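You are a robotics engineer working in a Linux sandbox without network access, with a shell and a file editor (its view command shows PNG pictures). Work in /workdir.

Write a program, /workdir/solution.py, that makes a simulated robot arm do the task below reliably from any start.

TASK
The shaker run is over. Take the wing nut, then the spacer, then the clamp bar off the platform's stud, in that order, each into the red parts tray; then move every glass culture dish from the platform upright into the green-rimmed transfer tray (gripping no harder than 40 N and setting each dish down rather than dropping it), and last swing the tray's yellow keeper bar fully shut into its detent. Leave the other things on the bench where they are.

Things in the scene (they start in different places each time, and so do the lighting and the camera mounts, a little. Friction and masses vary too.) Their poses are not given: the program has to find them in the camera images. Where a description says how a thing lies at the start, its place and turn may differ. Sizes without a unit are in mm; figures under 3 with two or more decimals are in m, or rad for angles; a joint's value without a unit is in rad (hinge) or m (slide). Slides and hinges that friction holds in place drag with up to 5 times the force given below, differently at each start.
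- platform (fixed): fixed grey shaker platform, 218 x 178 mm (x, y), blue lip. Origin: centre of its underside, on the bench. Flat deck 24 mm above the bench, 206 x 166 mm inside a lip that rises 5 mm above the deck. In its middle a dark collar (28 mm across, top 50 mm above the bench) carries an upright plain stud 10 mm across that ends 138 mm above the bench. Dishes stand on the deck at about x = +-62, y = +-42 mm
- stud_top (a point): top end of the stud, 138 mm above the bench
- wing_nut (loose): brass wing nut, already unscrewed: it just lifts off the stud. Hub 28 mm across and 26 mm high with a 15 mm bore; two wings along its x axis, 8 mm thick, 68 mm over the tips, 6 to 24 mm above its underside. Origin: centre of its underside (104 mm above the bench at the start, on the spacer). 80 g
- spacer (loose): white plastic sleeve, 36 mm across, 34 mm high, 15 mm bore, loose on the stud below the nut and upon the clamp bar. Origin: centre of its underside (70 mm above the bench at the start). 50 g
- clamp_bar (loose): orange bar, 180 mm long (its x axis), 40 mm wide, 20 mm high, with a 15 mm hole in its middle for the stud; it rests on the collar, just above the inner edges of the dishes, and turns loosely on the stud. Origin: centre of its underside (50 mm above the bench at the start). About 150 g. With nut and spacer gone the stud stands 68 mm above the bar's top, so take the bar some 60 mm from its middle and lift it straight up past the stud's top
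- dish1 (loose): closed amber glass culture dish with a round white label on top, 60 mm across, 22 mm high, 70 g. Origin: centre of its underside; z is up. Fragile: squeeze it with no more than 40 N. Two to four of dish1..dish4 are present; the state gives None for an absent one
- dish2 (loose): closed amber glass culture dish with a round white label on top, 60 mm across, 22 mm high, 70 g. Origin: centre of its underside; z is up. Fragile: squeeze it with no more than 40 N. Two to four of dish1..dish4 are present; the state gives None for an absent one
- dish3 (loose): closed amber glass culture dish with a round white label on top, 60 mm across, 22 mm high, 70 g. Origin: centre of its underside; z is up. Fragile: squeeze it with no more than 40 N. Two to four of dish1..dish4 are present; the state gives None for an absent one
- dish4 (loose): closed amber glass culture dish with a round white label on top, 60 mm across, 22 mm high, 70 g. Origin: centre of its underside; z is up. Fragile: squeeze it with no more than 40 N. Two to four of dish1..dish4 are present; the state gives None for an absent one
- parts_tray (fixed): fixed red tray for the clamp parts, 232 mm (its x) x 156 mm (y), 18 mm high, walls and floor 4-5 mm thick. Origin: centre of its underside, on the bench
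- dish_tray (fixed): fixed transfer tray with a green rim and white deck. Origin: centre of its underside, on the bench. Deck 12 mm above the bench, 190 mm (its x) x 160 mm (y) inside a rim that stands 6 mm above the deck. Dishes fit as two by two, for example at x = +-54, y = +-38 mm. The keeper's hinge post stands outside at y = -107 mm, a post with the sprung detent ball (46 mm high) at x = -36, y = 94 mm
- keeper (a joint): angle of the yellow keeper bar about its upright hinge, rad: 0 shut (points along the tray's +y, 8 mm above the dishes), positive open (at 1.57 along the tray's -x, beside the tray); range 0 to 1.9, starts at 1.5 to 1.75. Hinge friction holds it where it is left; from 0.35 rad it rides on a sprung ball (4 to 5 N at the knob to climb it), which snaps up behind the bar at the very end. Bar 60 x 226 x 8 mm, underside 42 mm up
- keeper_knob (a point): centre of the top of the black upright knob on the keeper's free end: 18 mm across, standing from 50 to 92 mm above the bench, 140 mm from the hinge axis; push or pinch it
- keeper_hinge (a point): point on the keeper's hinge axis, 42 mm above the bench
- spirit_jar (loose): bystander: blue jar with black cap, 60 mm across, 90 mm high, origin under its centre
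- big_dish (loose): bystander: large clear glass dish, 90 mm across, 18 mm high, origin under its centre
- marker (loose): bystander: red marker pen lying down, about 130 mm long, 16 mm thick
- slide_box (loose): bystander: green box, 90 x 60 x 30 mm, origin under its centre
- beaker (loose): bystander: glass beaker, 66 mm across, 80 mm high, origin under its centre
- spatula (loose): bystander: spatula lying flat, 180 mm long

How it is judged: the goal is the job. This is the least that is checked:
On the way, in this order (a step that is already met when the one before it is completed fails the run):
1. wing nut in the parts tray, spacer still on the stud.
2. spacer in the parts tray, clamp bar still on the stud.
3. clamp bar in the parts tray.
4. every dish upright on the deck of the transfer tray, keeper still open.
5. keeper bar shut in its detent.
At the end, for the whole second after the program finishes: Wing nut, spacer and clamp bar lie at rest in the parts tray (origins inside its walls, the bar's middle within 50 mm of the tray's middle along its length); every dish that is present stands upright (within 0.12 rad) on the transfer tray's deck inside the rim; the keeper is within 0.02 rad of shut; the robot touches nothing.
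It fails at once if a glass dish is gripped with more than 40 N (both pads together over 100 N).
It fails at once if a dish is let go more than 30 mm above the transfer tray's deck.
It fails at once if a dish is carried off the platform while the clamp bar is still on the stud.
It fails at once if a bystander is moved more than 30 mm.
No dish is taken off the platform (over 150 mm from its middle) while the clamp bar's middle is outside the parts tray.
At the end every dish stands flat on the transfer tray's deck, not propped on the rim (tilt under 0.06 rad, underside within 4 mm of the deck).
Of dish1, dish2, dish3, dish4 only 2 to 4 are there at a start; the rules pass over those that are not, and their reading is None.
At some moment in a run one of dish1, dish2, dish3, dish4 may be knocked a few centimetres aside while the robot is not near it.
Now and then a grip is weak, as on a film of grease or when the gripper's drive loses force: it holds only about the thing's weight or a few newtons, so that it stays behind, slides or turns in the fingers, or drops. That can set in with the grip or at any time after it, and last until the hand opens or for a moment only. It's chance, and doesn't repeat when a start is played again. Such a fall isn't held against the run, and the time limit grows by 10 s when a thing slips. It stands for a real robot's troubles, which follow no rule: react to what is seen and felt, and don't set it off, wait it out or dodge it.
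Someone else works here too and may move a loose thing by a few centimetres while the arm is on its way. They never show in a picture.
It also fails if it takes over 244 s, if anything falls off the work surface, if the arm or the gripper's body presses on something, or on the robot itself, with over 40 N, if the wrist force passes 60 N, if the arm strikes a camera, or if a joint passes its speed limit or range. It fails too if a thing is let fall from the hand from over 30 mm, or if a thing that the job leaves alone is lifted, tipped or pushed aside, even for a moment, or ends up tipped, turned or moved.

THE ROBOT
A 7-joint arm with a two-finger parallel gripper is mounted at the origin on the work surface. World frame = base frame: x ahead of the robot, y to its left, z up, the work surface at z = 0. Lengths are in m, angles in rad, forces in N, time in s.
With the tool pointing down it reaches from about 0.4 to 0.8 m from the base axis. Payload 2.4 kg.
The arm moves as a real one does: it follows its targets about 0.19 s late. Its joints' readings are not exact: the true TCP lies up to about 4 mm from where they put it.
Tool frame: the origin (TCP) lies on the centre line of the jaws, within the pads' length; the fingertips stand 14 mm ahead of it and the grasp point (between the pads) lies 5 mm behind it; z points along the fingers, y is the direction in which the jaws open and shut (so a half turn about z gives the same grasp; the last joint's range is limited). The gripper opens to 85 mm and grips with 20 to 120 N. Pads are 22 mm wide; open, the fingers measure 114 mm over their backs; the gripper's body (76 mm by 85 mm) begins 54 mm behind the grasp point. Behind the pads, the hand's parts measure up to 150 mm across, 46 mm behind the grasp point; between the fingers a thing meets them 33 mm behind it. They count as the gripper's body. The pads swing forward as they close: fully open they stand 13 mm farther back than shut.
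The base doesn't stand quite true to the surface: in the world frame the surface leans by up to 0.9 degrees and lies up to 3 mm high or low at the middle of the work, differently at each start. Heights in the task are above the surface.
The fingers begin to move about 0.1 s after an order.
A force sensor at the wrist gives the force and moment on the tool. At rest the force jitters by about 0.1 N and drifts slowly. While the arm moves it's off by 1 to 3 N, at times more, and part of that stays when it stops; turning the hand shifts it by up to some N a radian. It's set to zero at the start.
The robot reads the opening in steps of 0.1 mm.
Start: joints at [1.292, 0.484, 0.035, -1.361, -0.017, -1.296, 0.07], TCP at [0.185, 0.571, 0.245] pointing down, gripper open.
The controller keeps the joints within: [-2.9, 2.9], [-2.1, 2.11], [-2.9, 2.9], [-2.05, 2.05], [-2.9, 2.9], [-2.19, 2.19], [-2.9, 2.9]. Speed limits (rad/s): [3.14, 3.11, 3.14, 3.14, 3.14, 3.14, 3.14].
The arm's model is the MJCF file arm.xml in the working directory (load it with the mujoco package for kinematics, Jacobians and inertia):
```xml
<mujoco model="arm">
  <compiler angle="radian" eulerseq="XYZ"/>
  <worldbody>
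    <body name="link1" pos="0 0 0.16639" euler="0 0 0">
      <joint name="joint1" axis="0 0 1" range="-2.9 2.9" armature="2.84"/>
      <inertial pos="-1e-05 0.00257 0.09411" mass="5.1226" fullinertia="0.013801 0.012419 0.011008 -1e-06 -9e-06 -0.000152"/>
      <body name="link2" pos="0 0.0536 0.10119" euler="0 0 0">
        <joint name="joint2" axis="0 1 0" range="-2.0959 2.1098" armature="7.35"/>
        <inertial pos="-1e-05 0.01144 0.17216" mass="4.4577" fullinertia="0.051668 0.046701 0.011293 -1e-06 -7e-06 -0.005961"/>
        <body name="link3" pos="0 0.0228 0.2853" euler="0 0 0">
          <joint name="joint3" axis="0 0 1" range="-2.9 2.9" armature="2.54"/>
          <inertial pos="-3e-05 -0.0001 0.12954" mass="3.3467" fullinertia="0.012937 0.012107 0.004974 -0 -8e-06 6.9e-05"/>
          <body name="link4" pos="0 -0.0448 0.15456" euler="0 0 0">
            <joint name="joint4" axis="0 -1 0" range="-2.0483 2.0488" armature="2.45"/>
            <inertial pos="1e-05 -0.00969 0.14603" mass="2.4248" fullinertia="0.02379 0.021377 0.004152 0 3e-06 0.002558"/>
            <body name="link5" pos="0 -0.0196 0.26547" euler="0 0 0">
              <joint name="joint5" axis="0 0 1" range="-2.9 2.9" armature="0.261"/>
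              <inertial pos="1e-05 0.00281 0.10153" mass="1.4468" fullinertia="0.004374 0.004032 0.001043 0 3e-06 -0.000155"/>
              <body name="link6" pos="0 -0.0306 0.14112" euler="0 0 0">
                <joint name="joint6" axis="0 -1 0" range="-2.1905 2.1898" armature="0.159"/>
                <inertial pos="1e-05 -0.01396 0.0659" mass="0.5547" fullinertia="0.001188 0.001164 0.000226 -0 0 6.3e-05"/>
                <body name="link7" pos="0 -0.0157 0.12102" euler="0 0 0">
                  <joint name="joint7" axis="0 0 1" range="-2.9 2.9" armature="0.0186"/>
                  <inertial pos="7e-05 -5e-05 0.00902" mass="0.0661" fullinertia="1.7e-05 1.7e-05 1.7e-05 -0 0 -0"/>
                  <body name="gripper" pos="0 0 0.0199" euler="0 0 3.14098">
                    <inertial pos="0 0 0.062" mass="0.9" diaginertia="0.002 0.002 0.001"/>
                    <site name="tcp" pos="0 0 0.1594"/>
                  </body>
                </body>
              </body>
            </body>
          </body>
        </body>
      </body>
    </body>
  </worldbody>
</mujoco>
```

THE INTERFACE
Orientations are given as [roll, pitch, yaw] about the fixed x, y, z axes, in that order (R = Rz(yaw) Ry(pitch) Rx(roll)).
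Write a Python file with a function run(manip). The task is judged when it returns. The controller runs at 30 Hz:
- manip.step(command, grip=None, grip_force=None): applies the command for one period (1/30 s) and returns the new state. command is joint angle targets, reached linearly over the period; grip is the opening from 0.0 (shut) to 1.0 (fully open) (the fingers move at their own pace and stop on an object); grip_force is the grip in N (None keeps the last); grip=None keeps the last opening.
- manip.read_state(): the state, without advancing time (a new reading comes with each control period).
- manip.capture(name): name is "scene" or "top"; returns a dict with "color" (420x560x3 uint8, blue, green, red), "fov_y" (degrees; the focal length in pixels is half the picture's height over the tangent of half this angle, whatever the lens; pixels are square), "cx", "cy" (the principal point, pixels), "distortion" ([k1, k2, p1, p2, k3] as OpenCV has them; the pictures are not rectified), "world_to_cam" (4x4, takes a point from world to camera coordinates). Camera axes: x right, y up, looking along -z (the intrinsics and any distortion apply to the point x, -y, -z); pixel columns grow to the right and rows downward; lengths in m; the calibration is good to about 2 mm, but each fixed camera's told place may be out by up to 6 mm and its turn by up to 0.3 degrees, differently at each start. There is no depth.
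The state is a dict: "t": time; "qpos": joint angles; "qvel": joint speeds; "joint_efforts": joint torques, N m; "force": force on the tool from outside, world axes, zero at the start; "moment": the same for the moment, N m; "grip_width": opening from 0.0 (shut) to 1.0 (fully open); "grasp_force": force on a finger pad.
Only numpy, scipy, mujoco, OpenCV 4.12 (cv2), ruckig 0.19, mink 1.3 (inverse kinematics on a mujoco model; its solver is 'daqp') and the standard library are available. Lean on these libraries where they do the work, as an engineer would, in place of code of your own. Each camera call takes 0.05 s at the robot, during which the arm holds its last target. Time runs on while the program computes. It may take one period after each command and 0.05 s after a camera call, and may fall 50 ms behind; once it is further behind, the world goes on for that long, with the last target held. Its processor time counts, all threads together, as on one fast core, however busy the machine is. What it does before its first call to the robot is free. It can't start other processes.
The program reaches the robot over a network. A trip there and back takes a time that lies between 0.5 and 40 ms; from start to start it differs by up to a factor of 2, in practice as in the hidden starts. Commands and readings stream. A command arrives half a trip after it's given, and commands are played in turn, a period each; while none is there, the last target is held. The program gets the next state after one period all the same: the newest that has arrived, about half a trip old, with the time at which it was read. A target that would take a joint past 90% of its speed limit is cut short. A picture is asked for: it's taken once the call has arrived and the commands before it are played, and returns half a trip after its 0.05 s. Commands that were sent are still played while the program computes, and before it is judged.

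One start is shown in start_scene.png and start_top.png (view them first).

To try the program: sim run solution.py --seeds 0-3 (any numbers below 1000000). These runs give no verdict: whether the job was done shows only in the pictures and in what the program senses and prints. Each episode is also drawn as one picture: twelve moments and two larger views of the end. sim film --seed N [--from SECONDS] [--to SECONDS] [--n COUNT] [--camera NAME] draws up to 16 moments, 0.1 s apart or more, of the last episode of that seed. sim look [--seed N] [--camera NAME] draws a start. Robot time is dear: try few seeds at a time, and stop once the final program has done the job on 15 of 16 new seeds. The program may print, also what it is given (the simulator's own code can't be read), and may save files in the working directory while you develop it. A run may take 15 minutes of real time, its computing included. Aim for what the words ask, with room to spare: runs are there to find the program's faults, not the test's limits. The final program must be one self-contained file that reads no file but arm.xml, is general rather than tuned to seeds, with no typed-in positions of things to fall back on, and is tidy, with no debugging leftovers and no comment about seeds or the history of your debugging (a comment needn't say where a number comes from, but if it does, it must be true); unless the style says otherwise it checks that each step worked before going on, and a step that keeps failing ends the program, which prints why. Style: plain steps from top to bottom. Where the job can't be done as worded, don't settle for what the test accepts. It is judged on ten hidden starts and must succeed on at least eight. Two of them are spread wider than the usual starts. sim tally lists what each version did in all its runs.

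View /workdir/start_scene.png

View /workdir/start_top.png

```bash
cd /workdir; ls -la; sim --help; sim run --help; sim look --help; sim film --help; nproc; python -V
```

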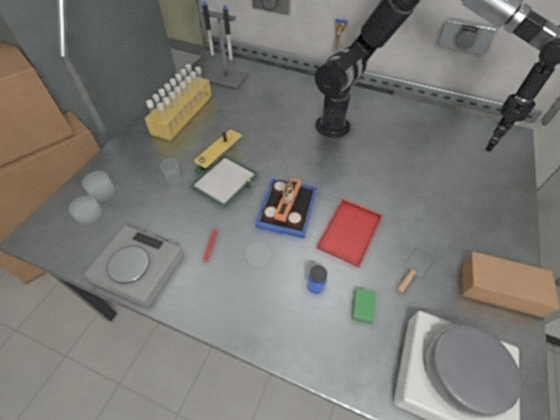

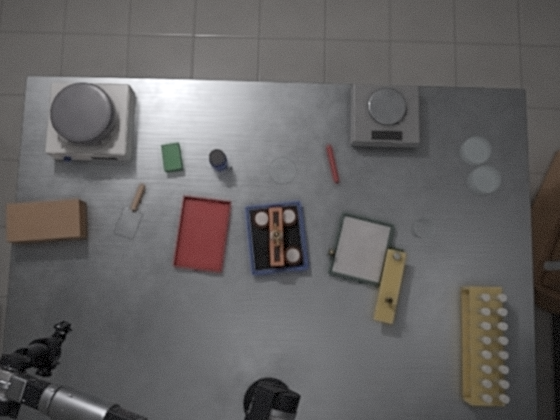

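```text
total 632
drwxr-xr-x  3 agent agent   4096 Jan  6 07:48 .
drwxr-xr-x 23 root  root    4096 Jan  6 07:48 ..
-rw-r--r--  1 agent agent   2407 Jan  1  1970 arm.xml
drwxr-xr-x  2 agent agent   4096 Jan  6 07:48 pics
-rw-r--r--  1 agent agent 319389 Jan  1  1970 start_scene.png
-rw-r--r--  1 agent agent 310693 Jan  1  1970 start_top.png
usage: sim [-h] {run,look,film,tally} ...

positional arguments:
  {run,look,film,tally}

options:
  -h, --help            show this help message and exit
usage: sim run [-h] [--seeds SEEDS] [--film] program

positional arguments:
  program

options:
  -h, --help     show this help message and exit
  --seeds SEEDS
  --film
usage: sim look [-h] [--seed SEED] [--camera CAMERA]

options:
  -h, --help       show this help message and exit
  --seed SEED
  --camera CAMERA
usage: sim film [-h] [--seed SEED] [--from START] [--to STOP] [--n N]
                [--camera CAMERA]

options:
  -h, --help       show this help message and exit
  --seed SEED
  --from START
  --to STOP
  --n N
  --camera CAMERA
4
Python 3.13.15
```

```bash
cd /workdir; mkdir -p dev data; cat > dev/cap.py <<'E'
import numpy as np, pickle, time, os
def run(manip):
    s=manip.read_state()
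    out={'s':s,'scene':[], 'top':[]}
    for i in range(6):
        for n in ('scene','top'):
            out[n].append(manip.capture(n))
    print(s)
    for n in ('scene','top'):
        print({k:v for k,v in out[n][0].items() if k!='color'})
    k=len(os.listdir('/workdir/data'))
    pickle.dump(out,open(f'/workdir/data/cap_{time.time():.3f}.pkl','wb'))
    print(manip.read_state()['t'], os.getcwd())
E
time sim run dev/cap.py --seeds 0-1; ls data pics; sim look --seed 1; sim look --seed 1 --camera foo
```

```text
seed 0: ran (2.36 s)
  peaks (forces smoothed over 0.04 s; joint_speed as a share of its limit): {'wrist_N': 0.02, 'joint_speed': 0.0}
  printed:
    {'t': 0.0, 'qpos': array([ 1.29169991,  0.48451714,  0.03537835, -1.36186035, -0.01700908,
           -1.29650346,  0.07010661]), 'qvel': array([-8.26356078e-04, -3.54759602e-04, -4.14245872e-04,  4.61948142e-04,
            1.00233763e-03,  6.62848986e-04, -9.40323428e-05]), 'joint_efforts': array([-7.39898241e-02, -3.94536667e+01, -1.60381256e+00,  1.41767913e+01,
           -6.30158881e-01, -2.25259746e-02,  2.22090538e-02]), 'force': array([0., 0., 0.]), 'moment': array([-0.00168961, -0.0010929 , -0.00254144]), 'grasp_force': 0.0, 'grip_width': 1.0}
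    {'fov_y': 64.42872460670138, 'cx': 280.85259407476116, 'cy': 213.68567793748338, 'distortion': array([0.0034379, 0.       , 0.       , 0.       , 0.       ]), 'world_to_cam': array([[-0.36748353,  0.9299102 ,  0.01492867,  0.23038438],
           [-0.75894475, -0.30912163,  0.57310268,  0.40668498],
           [ 0.5375488 ,  0.19927576,  0.81934758, -1.5172952 ],
           [ 0.        ,  0.        ,  0.        ,  1.        ]])}
    {'fov_y': 40.78707951927409, 'cx': 275.4716093195658, 'cy': 208.07567578386968, 'distortion': array([-0.02671557,  0.        ,  0.        ,  0.        ,  0.        ]), 'world_to_cam': array([[-0.00732377, -0.99994298, -0.00777129, -0.0168643 ],
           [ 0.98942826, -0.00837196,  0.14478129, -0.63815453],
           [-0.1448381 , -0.00662879,  0.98943316, -1.75420641],
           [ 0.        ,  0.        ,  0.        ,  1.        ]])}
    1.0417 /workdir
seed 1: ran (2.28 s)
  peaks (forces smoothed over 0.04 s; joint_speed as a share of its limit): {'wrist_N': 0.02, 'joint_speed': 0.0}
  printed:
    {'t': 0.0, 'qpos': array([ 1.29173111,  0.4855202 ,  0.03537703, -1.36186448, -0.01700485,
           -1.29650001,  0.07009804]), 'qvel': array([-0.00048422, -0.00018878,  0.00038538,  0.00108463,  0.00014924,
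           -0.00046675,  0.00026987]), 'joint_efforts': array([-4.65933383e-01, -3.49046954e+01, -1.69989263e+00,  1.42675394e+01,
           -6.30326554e-01,  1.10071224e-02,  2.18054063e-02]), 'force': array([0., 0., 0.]), 'moment': array([ 0.00250792, -0.00573801,  0.00169765]), 'grasp_force': 0.0, 'grip_width': 1.0}
    {'fov_y': 64.42872460670138, 'cx': 280.85259407476116, 'cy': 213.68567793748338, 'distortion': array([0.0034379, 0.       , 0.       , 0.       , 0.       ]), 'world_to_cam': array([[-0.32370833,  0.94612051,  0.00830029,  0.19959335],
           [-0.75978534, -0.26516313,  0.59364531,  0.41414267],
           [ 0.56386093,  0.18586149,  0.80468401, -1.49777536],
           [ 0.        ,  0.        ,  0.        ,  1.        ]])}
    {'fov_y': 40.78707951927409, 'cx': 275.4716093195658, 'cy': 208.07567578386968, 'distortion': array([-0.02671557,  0.        ,  0.        ,  0.        ,  0.        ]), 'world_to_cam': array([[-2.03565533e-02, -9.99788179e-01, -3.03443755e-03,
             6.57848334e-03],
           [ 9.90321827e-01, -2.05803923e-02,  1.37255696e-01,
            -6.31685090e-01],
           [-1.37289073e-01, -2.11016838e-04,  9.90531002e-01,
            -1.78017071e+00],
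           [ 0.00000000e+00,  0.00000000e+00,  0.00000000e+00,
             1.00000000e+00]])}
    0.9667 /workdir
2 run
data:
cap_1799221886.754.pkl
cap_1799221887.395.pkl

pics:
picture: /workdir/pics/look_1.png

real	0m9.901s
user	0m0.030s
sys	0m0.006s
refused: cameras: scene, top
```

```bash
cd /workdir; rm data/*; sed -i '/print(s)/d; /print({k/d' dev/cap.py; python - <<'E'
s=open('/workdir/dev/cap.py').read()
s=s.replace("    for n in ('scene','top'):\n    k=","    k=")
open('/workdir/dev/cap.py','w').write(s)
E
sim run dev/cap.py --seeds 0-19 | tail -5; i=0; for f in $(ls data/cap_*|sort); do mv $f data/s$i.pkl; i=$((i+1)); done; ls data pics
cat > dev/mont.py <<'E'
import pickle,cv2,numpy as np
for cam,(x0,x1,y0,y1) in (('top',(130,450,130,370)),('scene',(140,460,80,320))):
    ims=[]
    for i in range(20):
        d=pickle.load(open(f'data/s{i}.pkl','rb'))
        im=np.mean([c['color'] for c in d[cam]],0).astype(np.uint8)[y0:y1,x0:x1].copy()
        cv2.putText(im,str(i),(5,15),0,.5,(0,255,255));ims.append(im)
    cv2.imwrite(f'pics/m_{cam}.png',np.vstack([np.hstack(ims[r*5:r*5+5]) for r in range(4)]))
E
python dev/mont.py
```

View /workdir/pics/m_top.png

View /workdir/pics/m_scene.png

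```text
seed 19: ran (2.23 s)
  peaks (forces smoothed over 0.04 s; joint_speed as a share of its limit): {'wrist_N': 0.03, 'joint_speed': 0.0}
  printed:
    0.9167 /workdir
20 run
data:
s0.pkl
s1.pkl
s10.pkl
s11.pkl
s12.pkl
s13.pkl
s14.pkl
s15.pkl
s16.pkl
s17.pkl
s18.pkl
s19.pkl
s2.pkl
s3.pkl
s4.pkl
s5.pkl
s6.pkl
s7.pkl
s8.pkl
s9.pkl

pics:
look_1.png
```

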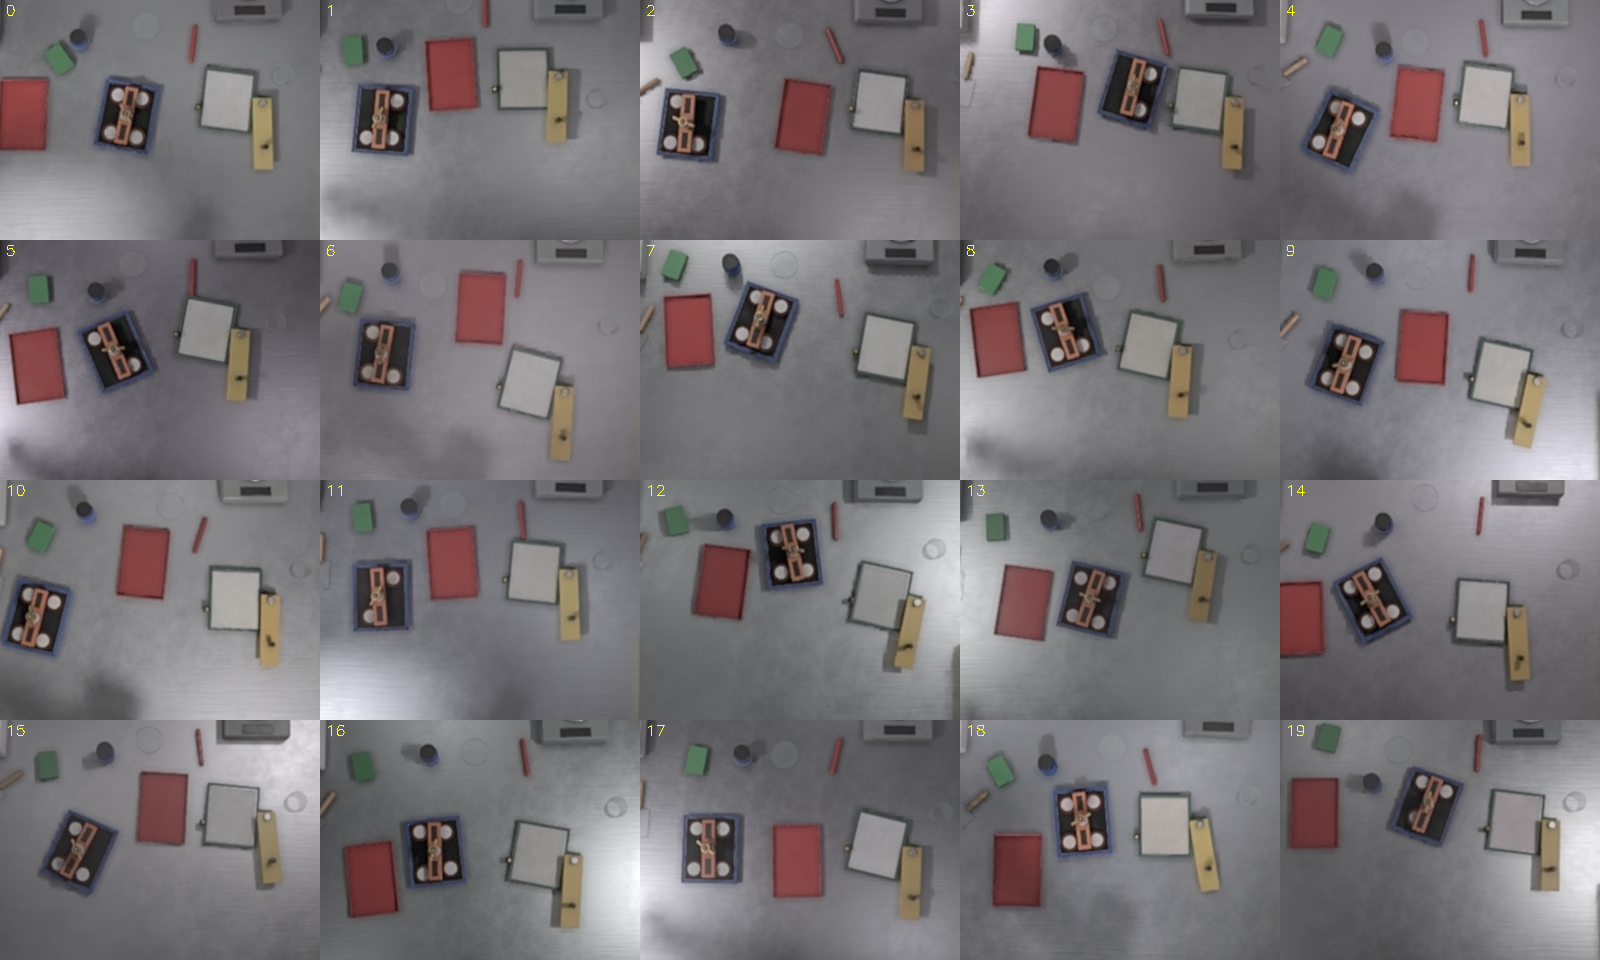

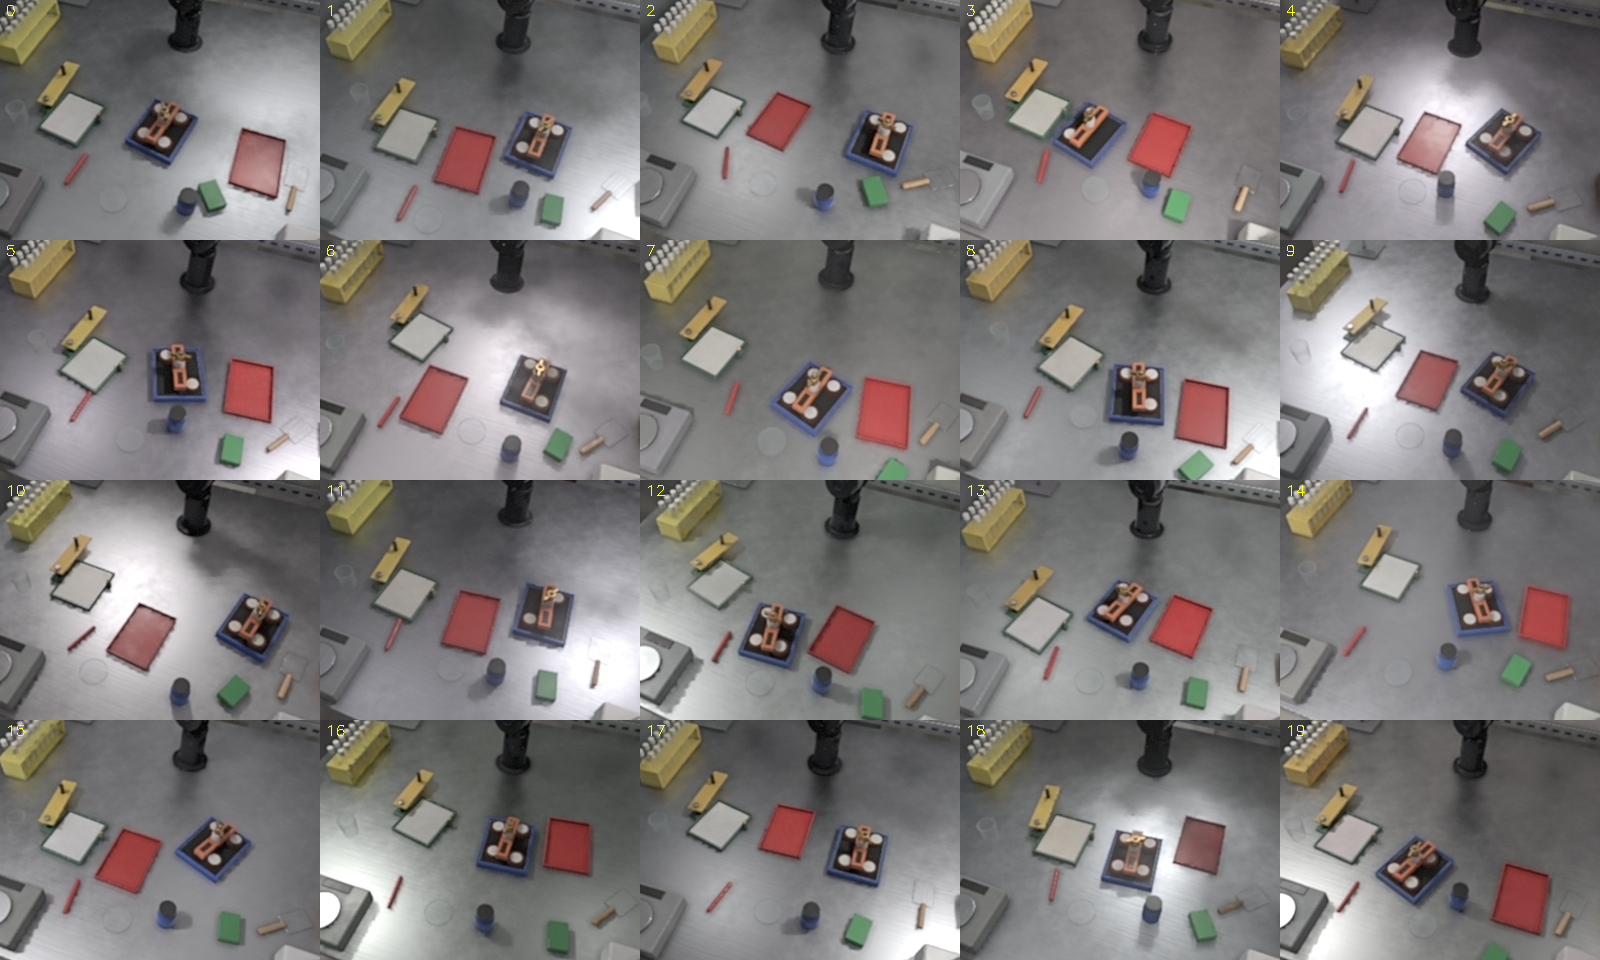

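```bash
cd /workdir; cat > dev/common.py <<'E'
import pickle,cv2,numpy as np
def load(i): return pickle.load(open(f'/workdir/data/s{i}.pkl','rb'))
def proj(c,P):
    P=np.asarray(P,float);T=c['world_to_cam'];q=P@T[:3,:3].T+T[:3,3]
    x=q[...,0]/-q[...,2];y=q[...,1]/q[...,2];r2=x*x+y*y;d=1+c['distortion'][0]*r2
    f=210/np.tan(np.radians(c['fov_y'])/2)
    return np.stack([c['cx']+f*x*d,c['cy']+f*y*d],-1)
E
cat > dev/zoom.py <<'E'
from common import *
rows=[]
for i,pt,ps in ((0,(258,245),(301,211)),(8,(236,221),(317,233)),(18,(252,230),(312,219))):
    d=load(i);r=[]
    for cam,p in (('top',pt),('scene',ps)):
        for im in (d[cam][0]['color'],np.mean([c['color'] for c in d[cam]],0).astype(np.uint8)):
            r.append(cv2.resize(im[p[1]-45:p[1]+45,p[0]-45:p[0]+45],None,fx=5,fy=5,interpolation=cv2.INTER_CUBIC))
    rows.append(np.hstack(r))
    a=np.array([c['color'] for c in d['top']],float);print(a.std(0).mean(), a.mean((1,2,3)))
    print(np.linalg.inv(d['top'][0]['world_to_cam'])[:3,3],np.linalg.inv(d['scene'][0]['world_to_cam'])[:3,3], np.abs(d['top'][0]['world_to_cam']-d['top'][1]['world_to_cam']).max())
cv2.imwrite('pics/z.png',np.vstack(rows))
rows=[]
for i,pt,ps in ((0,(367,245),(210,185)),(12,(380,255),(220,175))):
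    d=load(i);r=[]
    for cam,p in (('top',pt),('scene',ps)):
        im=np.mean([c['color'] for c in d[cam]],0).astype(np.uint8)
        r.append(cv2.resize(im[p[1]-60:p[1]+65,p[0]-60:p[0]+60],None,fx=6,fy=6,interpolation=cv2.INTER_CUBIC))
    rows.append(np.hstack(r))
cv2.imwrite('pics/z2.png',np.vstack(rows))
E
python dev/zoom.py
```

View /workdir/pics/z.png

View /workdir/pics/z2.png

```text
2.0777270984026996 [106.08585317 106.08689059 106.08800028 106.09318594 106.08727183
 106.09109269]
[ 0.38130746 -0.00679888  1.85003661] [1.22380657 0.19935475 0.95772534] 0.0
2.057199642316894 [108.32860828 108.32966128 108.33279762 108.32689201 108.32828515
 108.32838861]
[3.88271411e-01 1.22584156e-03 1.85273742e+00] [1.22599524 0.23446417 0.9668699 ] 0.0
2.0770785126640963 [104.91029195 104.91495607 104.9114966  104.90940618 104.90964144
 104.90668934]
[ 0.35666456 -0.02995679  1.84671747] [1.20818566 0.22260142 0.97906115] 0.0
```

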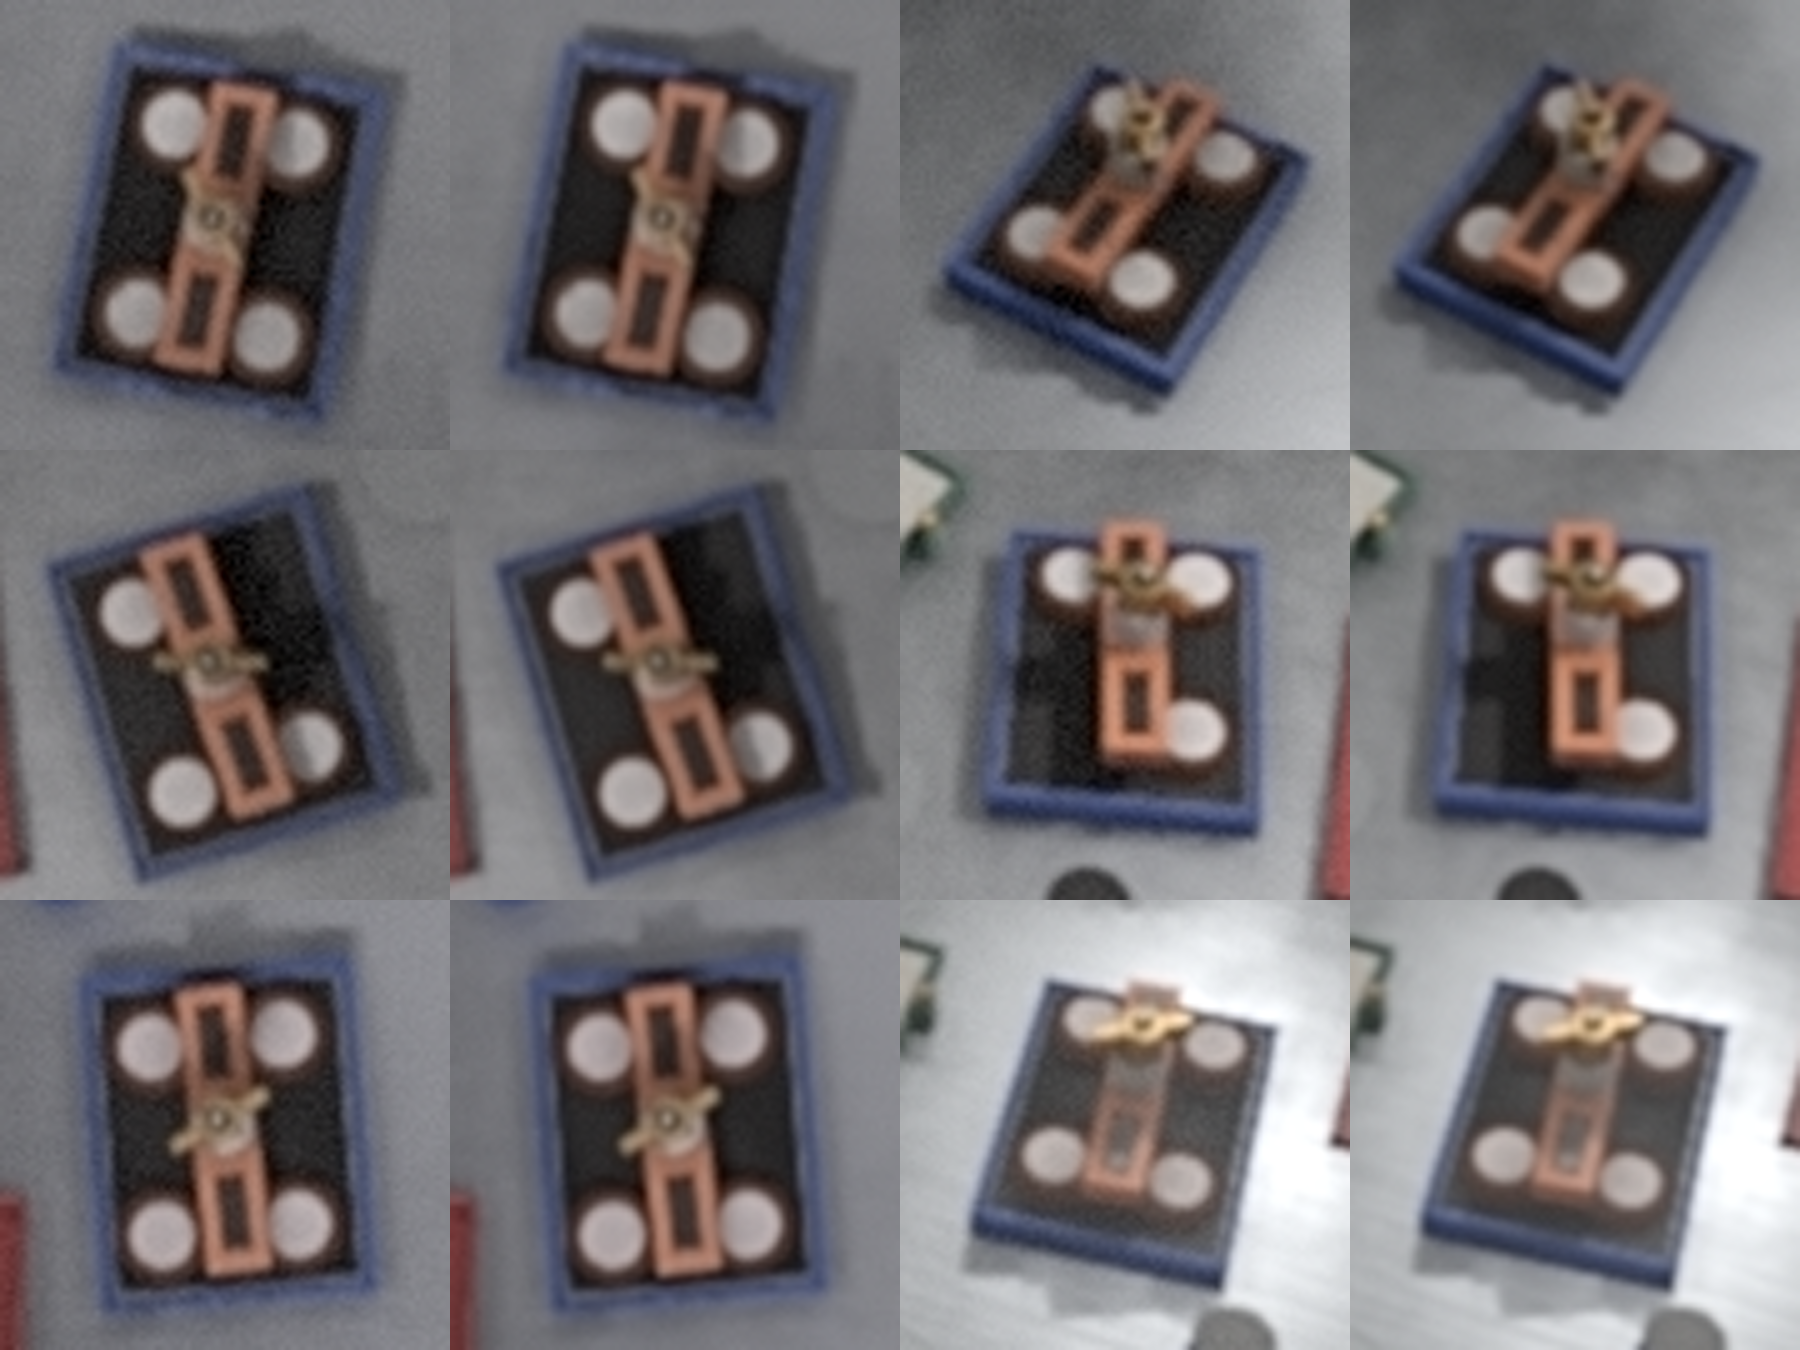

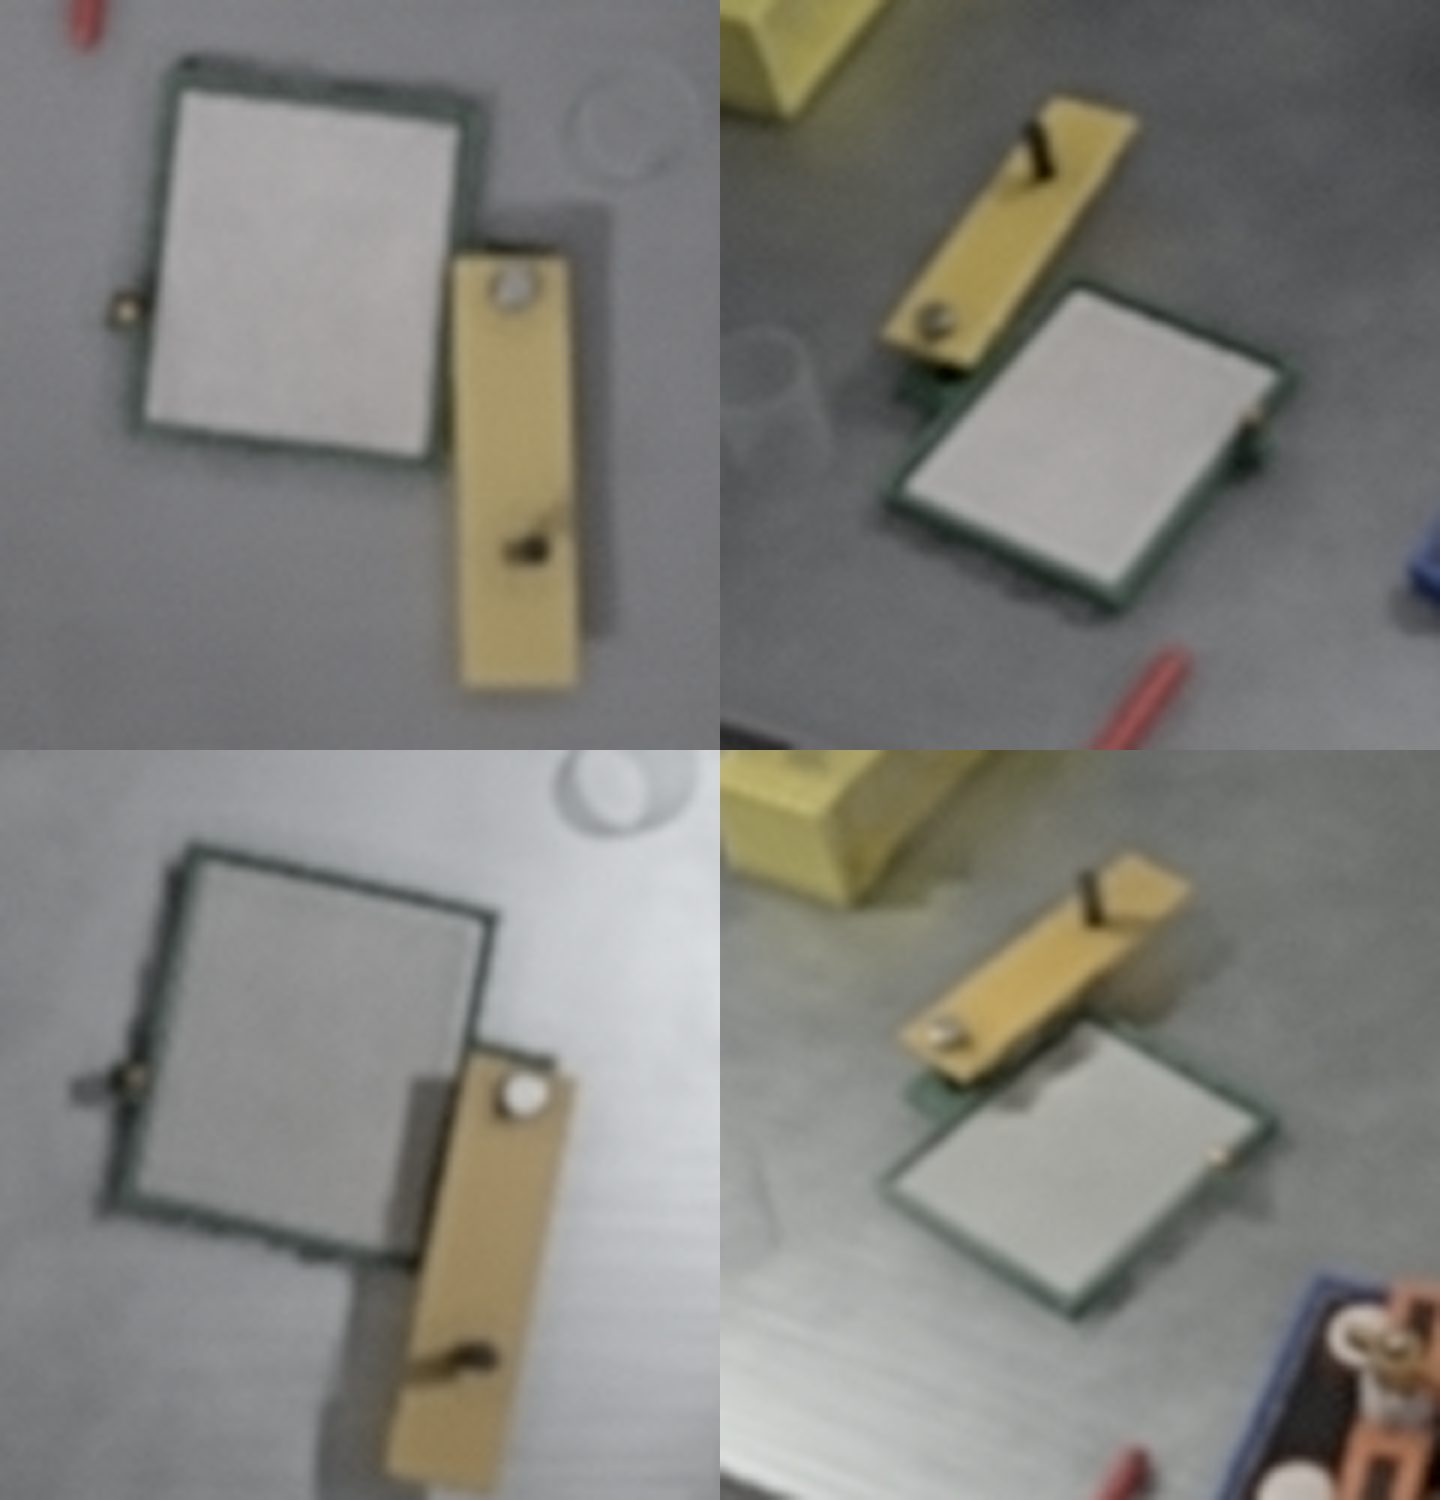

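```bash
cd /workdir; cat > dev/v1.py <<'E'
from common import *
X,Y=np.meshgrid(np.arange(.9,.2,-.003),np.arange(.65,-.65,-.003),indexing='ij')
rows=[]
for i in (0,6,12,13,18,19):
    d=load(i);r=[]
    c=d['top'][0];im=np.mean([c['color'] for c in d['top'][:3]],0).astype(np.float32)
    uv=proj(c,np.stack([X,Y,0*X+.02],-1)).astype(np.float32)
    o=cv2.remap(im,uv[...,0],uv[...,1],cv2.INTER_LINEAR)
    L=np.log(o+10); L-=np.median(L-L.mean(2,keepdims=True),(0,1))
    b,g,rr=L[...,0],L[...,1],L[...,2]
    f=lambda a:np.repeat(np.clip(128+a*250,0,255)[...,None],3,2)
    rows.append(np.hstack([o,f(rr-g),f(g-b),f(g-(rr+b)/2)]))
cv2.imwrite('pics/z.png',np.vstack(rows).astype(np.uint8))
E
python dev/v1.py; python -c "
import mink,ruckig,mujoco;print(mujoco.__version__,[x for x in dir(mink) if x[0].isupper()])"
```

View /workdir/pics/z.png

```text
3.10.0 ['AxisAlignTask', 'CollisionAvoidanceLimit', 'ComTask', 'Configuration', 'ConfigurationLimit', 'Constraint', 'DampingTask', 'DofFreezingTask', 'EqualityConstraintTask', 'FRAME_TO_ENUM', 'FRAME_TO_JAC_FUNC', 'FRAME_TO_POS_ATTR', 'FRAME_TO_XMAT_ATTR', 'FrameTask', 'FreeJointVelocityLimit', 'IntegrationTimestepNotSet', 'InvalidConstraint', 'InvalidDamping', 'InvalidFrame', 'InvalidGain', 'InvalidKeyframe', 'InvalidMocapBody', 'InvalidTarget', 'KineticEnergyRegularizationTask', 'Limit', 'LimitDefinitionError', 'LookAtTask', 'MatrixLieGroup', 'MinkError', 'NoSolutionFound', 'NotWithinConfigurationLimits', 'Objective', 'PostureTask', 'RelativeFrameTask', 'SE3', 'SO3', 'SUPPORTED_FRAMES', 'TargetNotSet', 'Task', 'TaskDefinitionError', 'UnsupportedFrame', 'VelocityLimit']
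```

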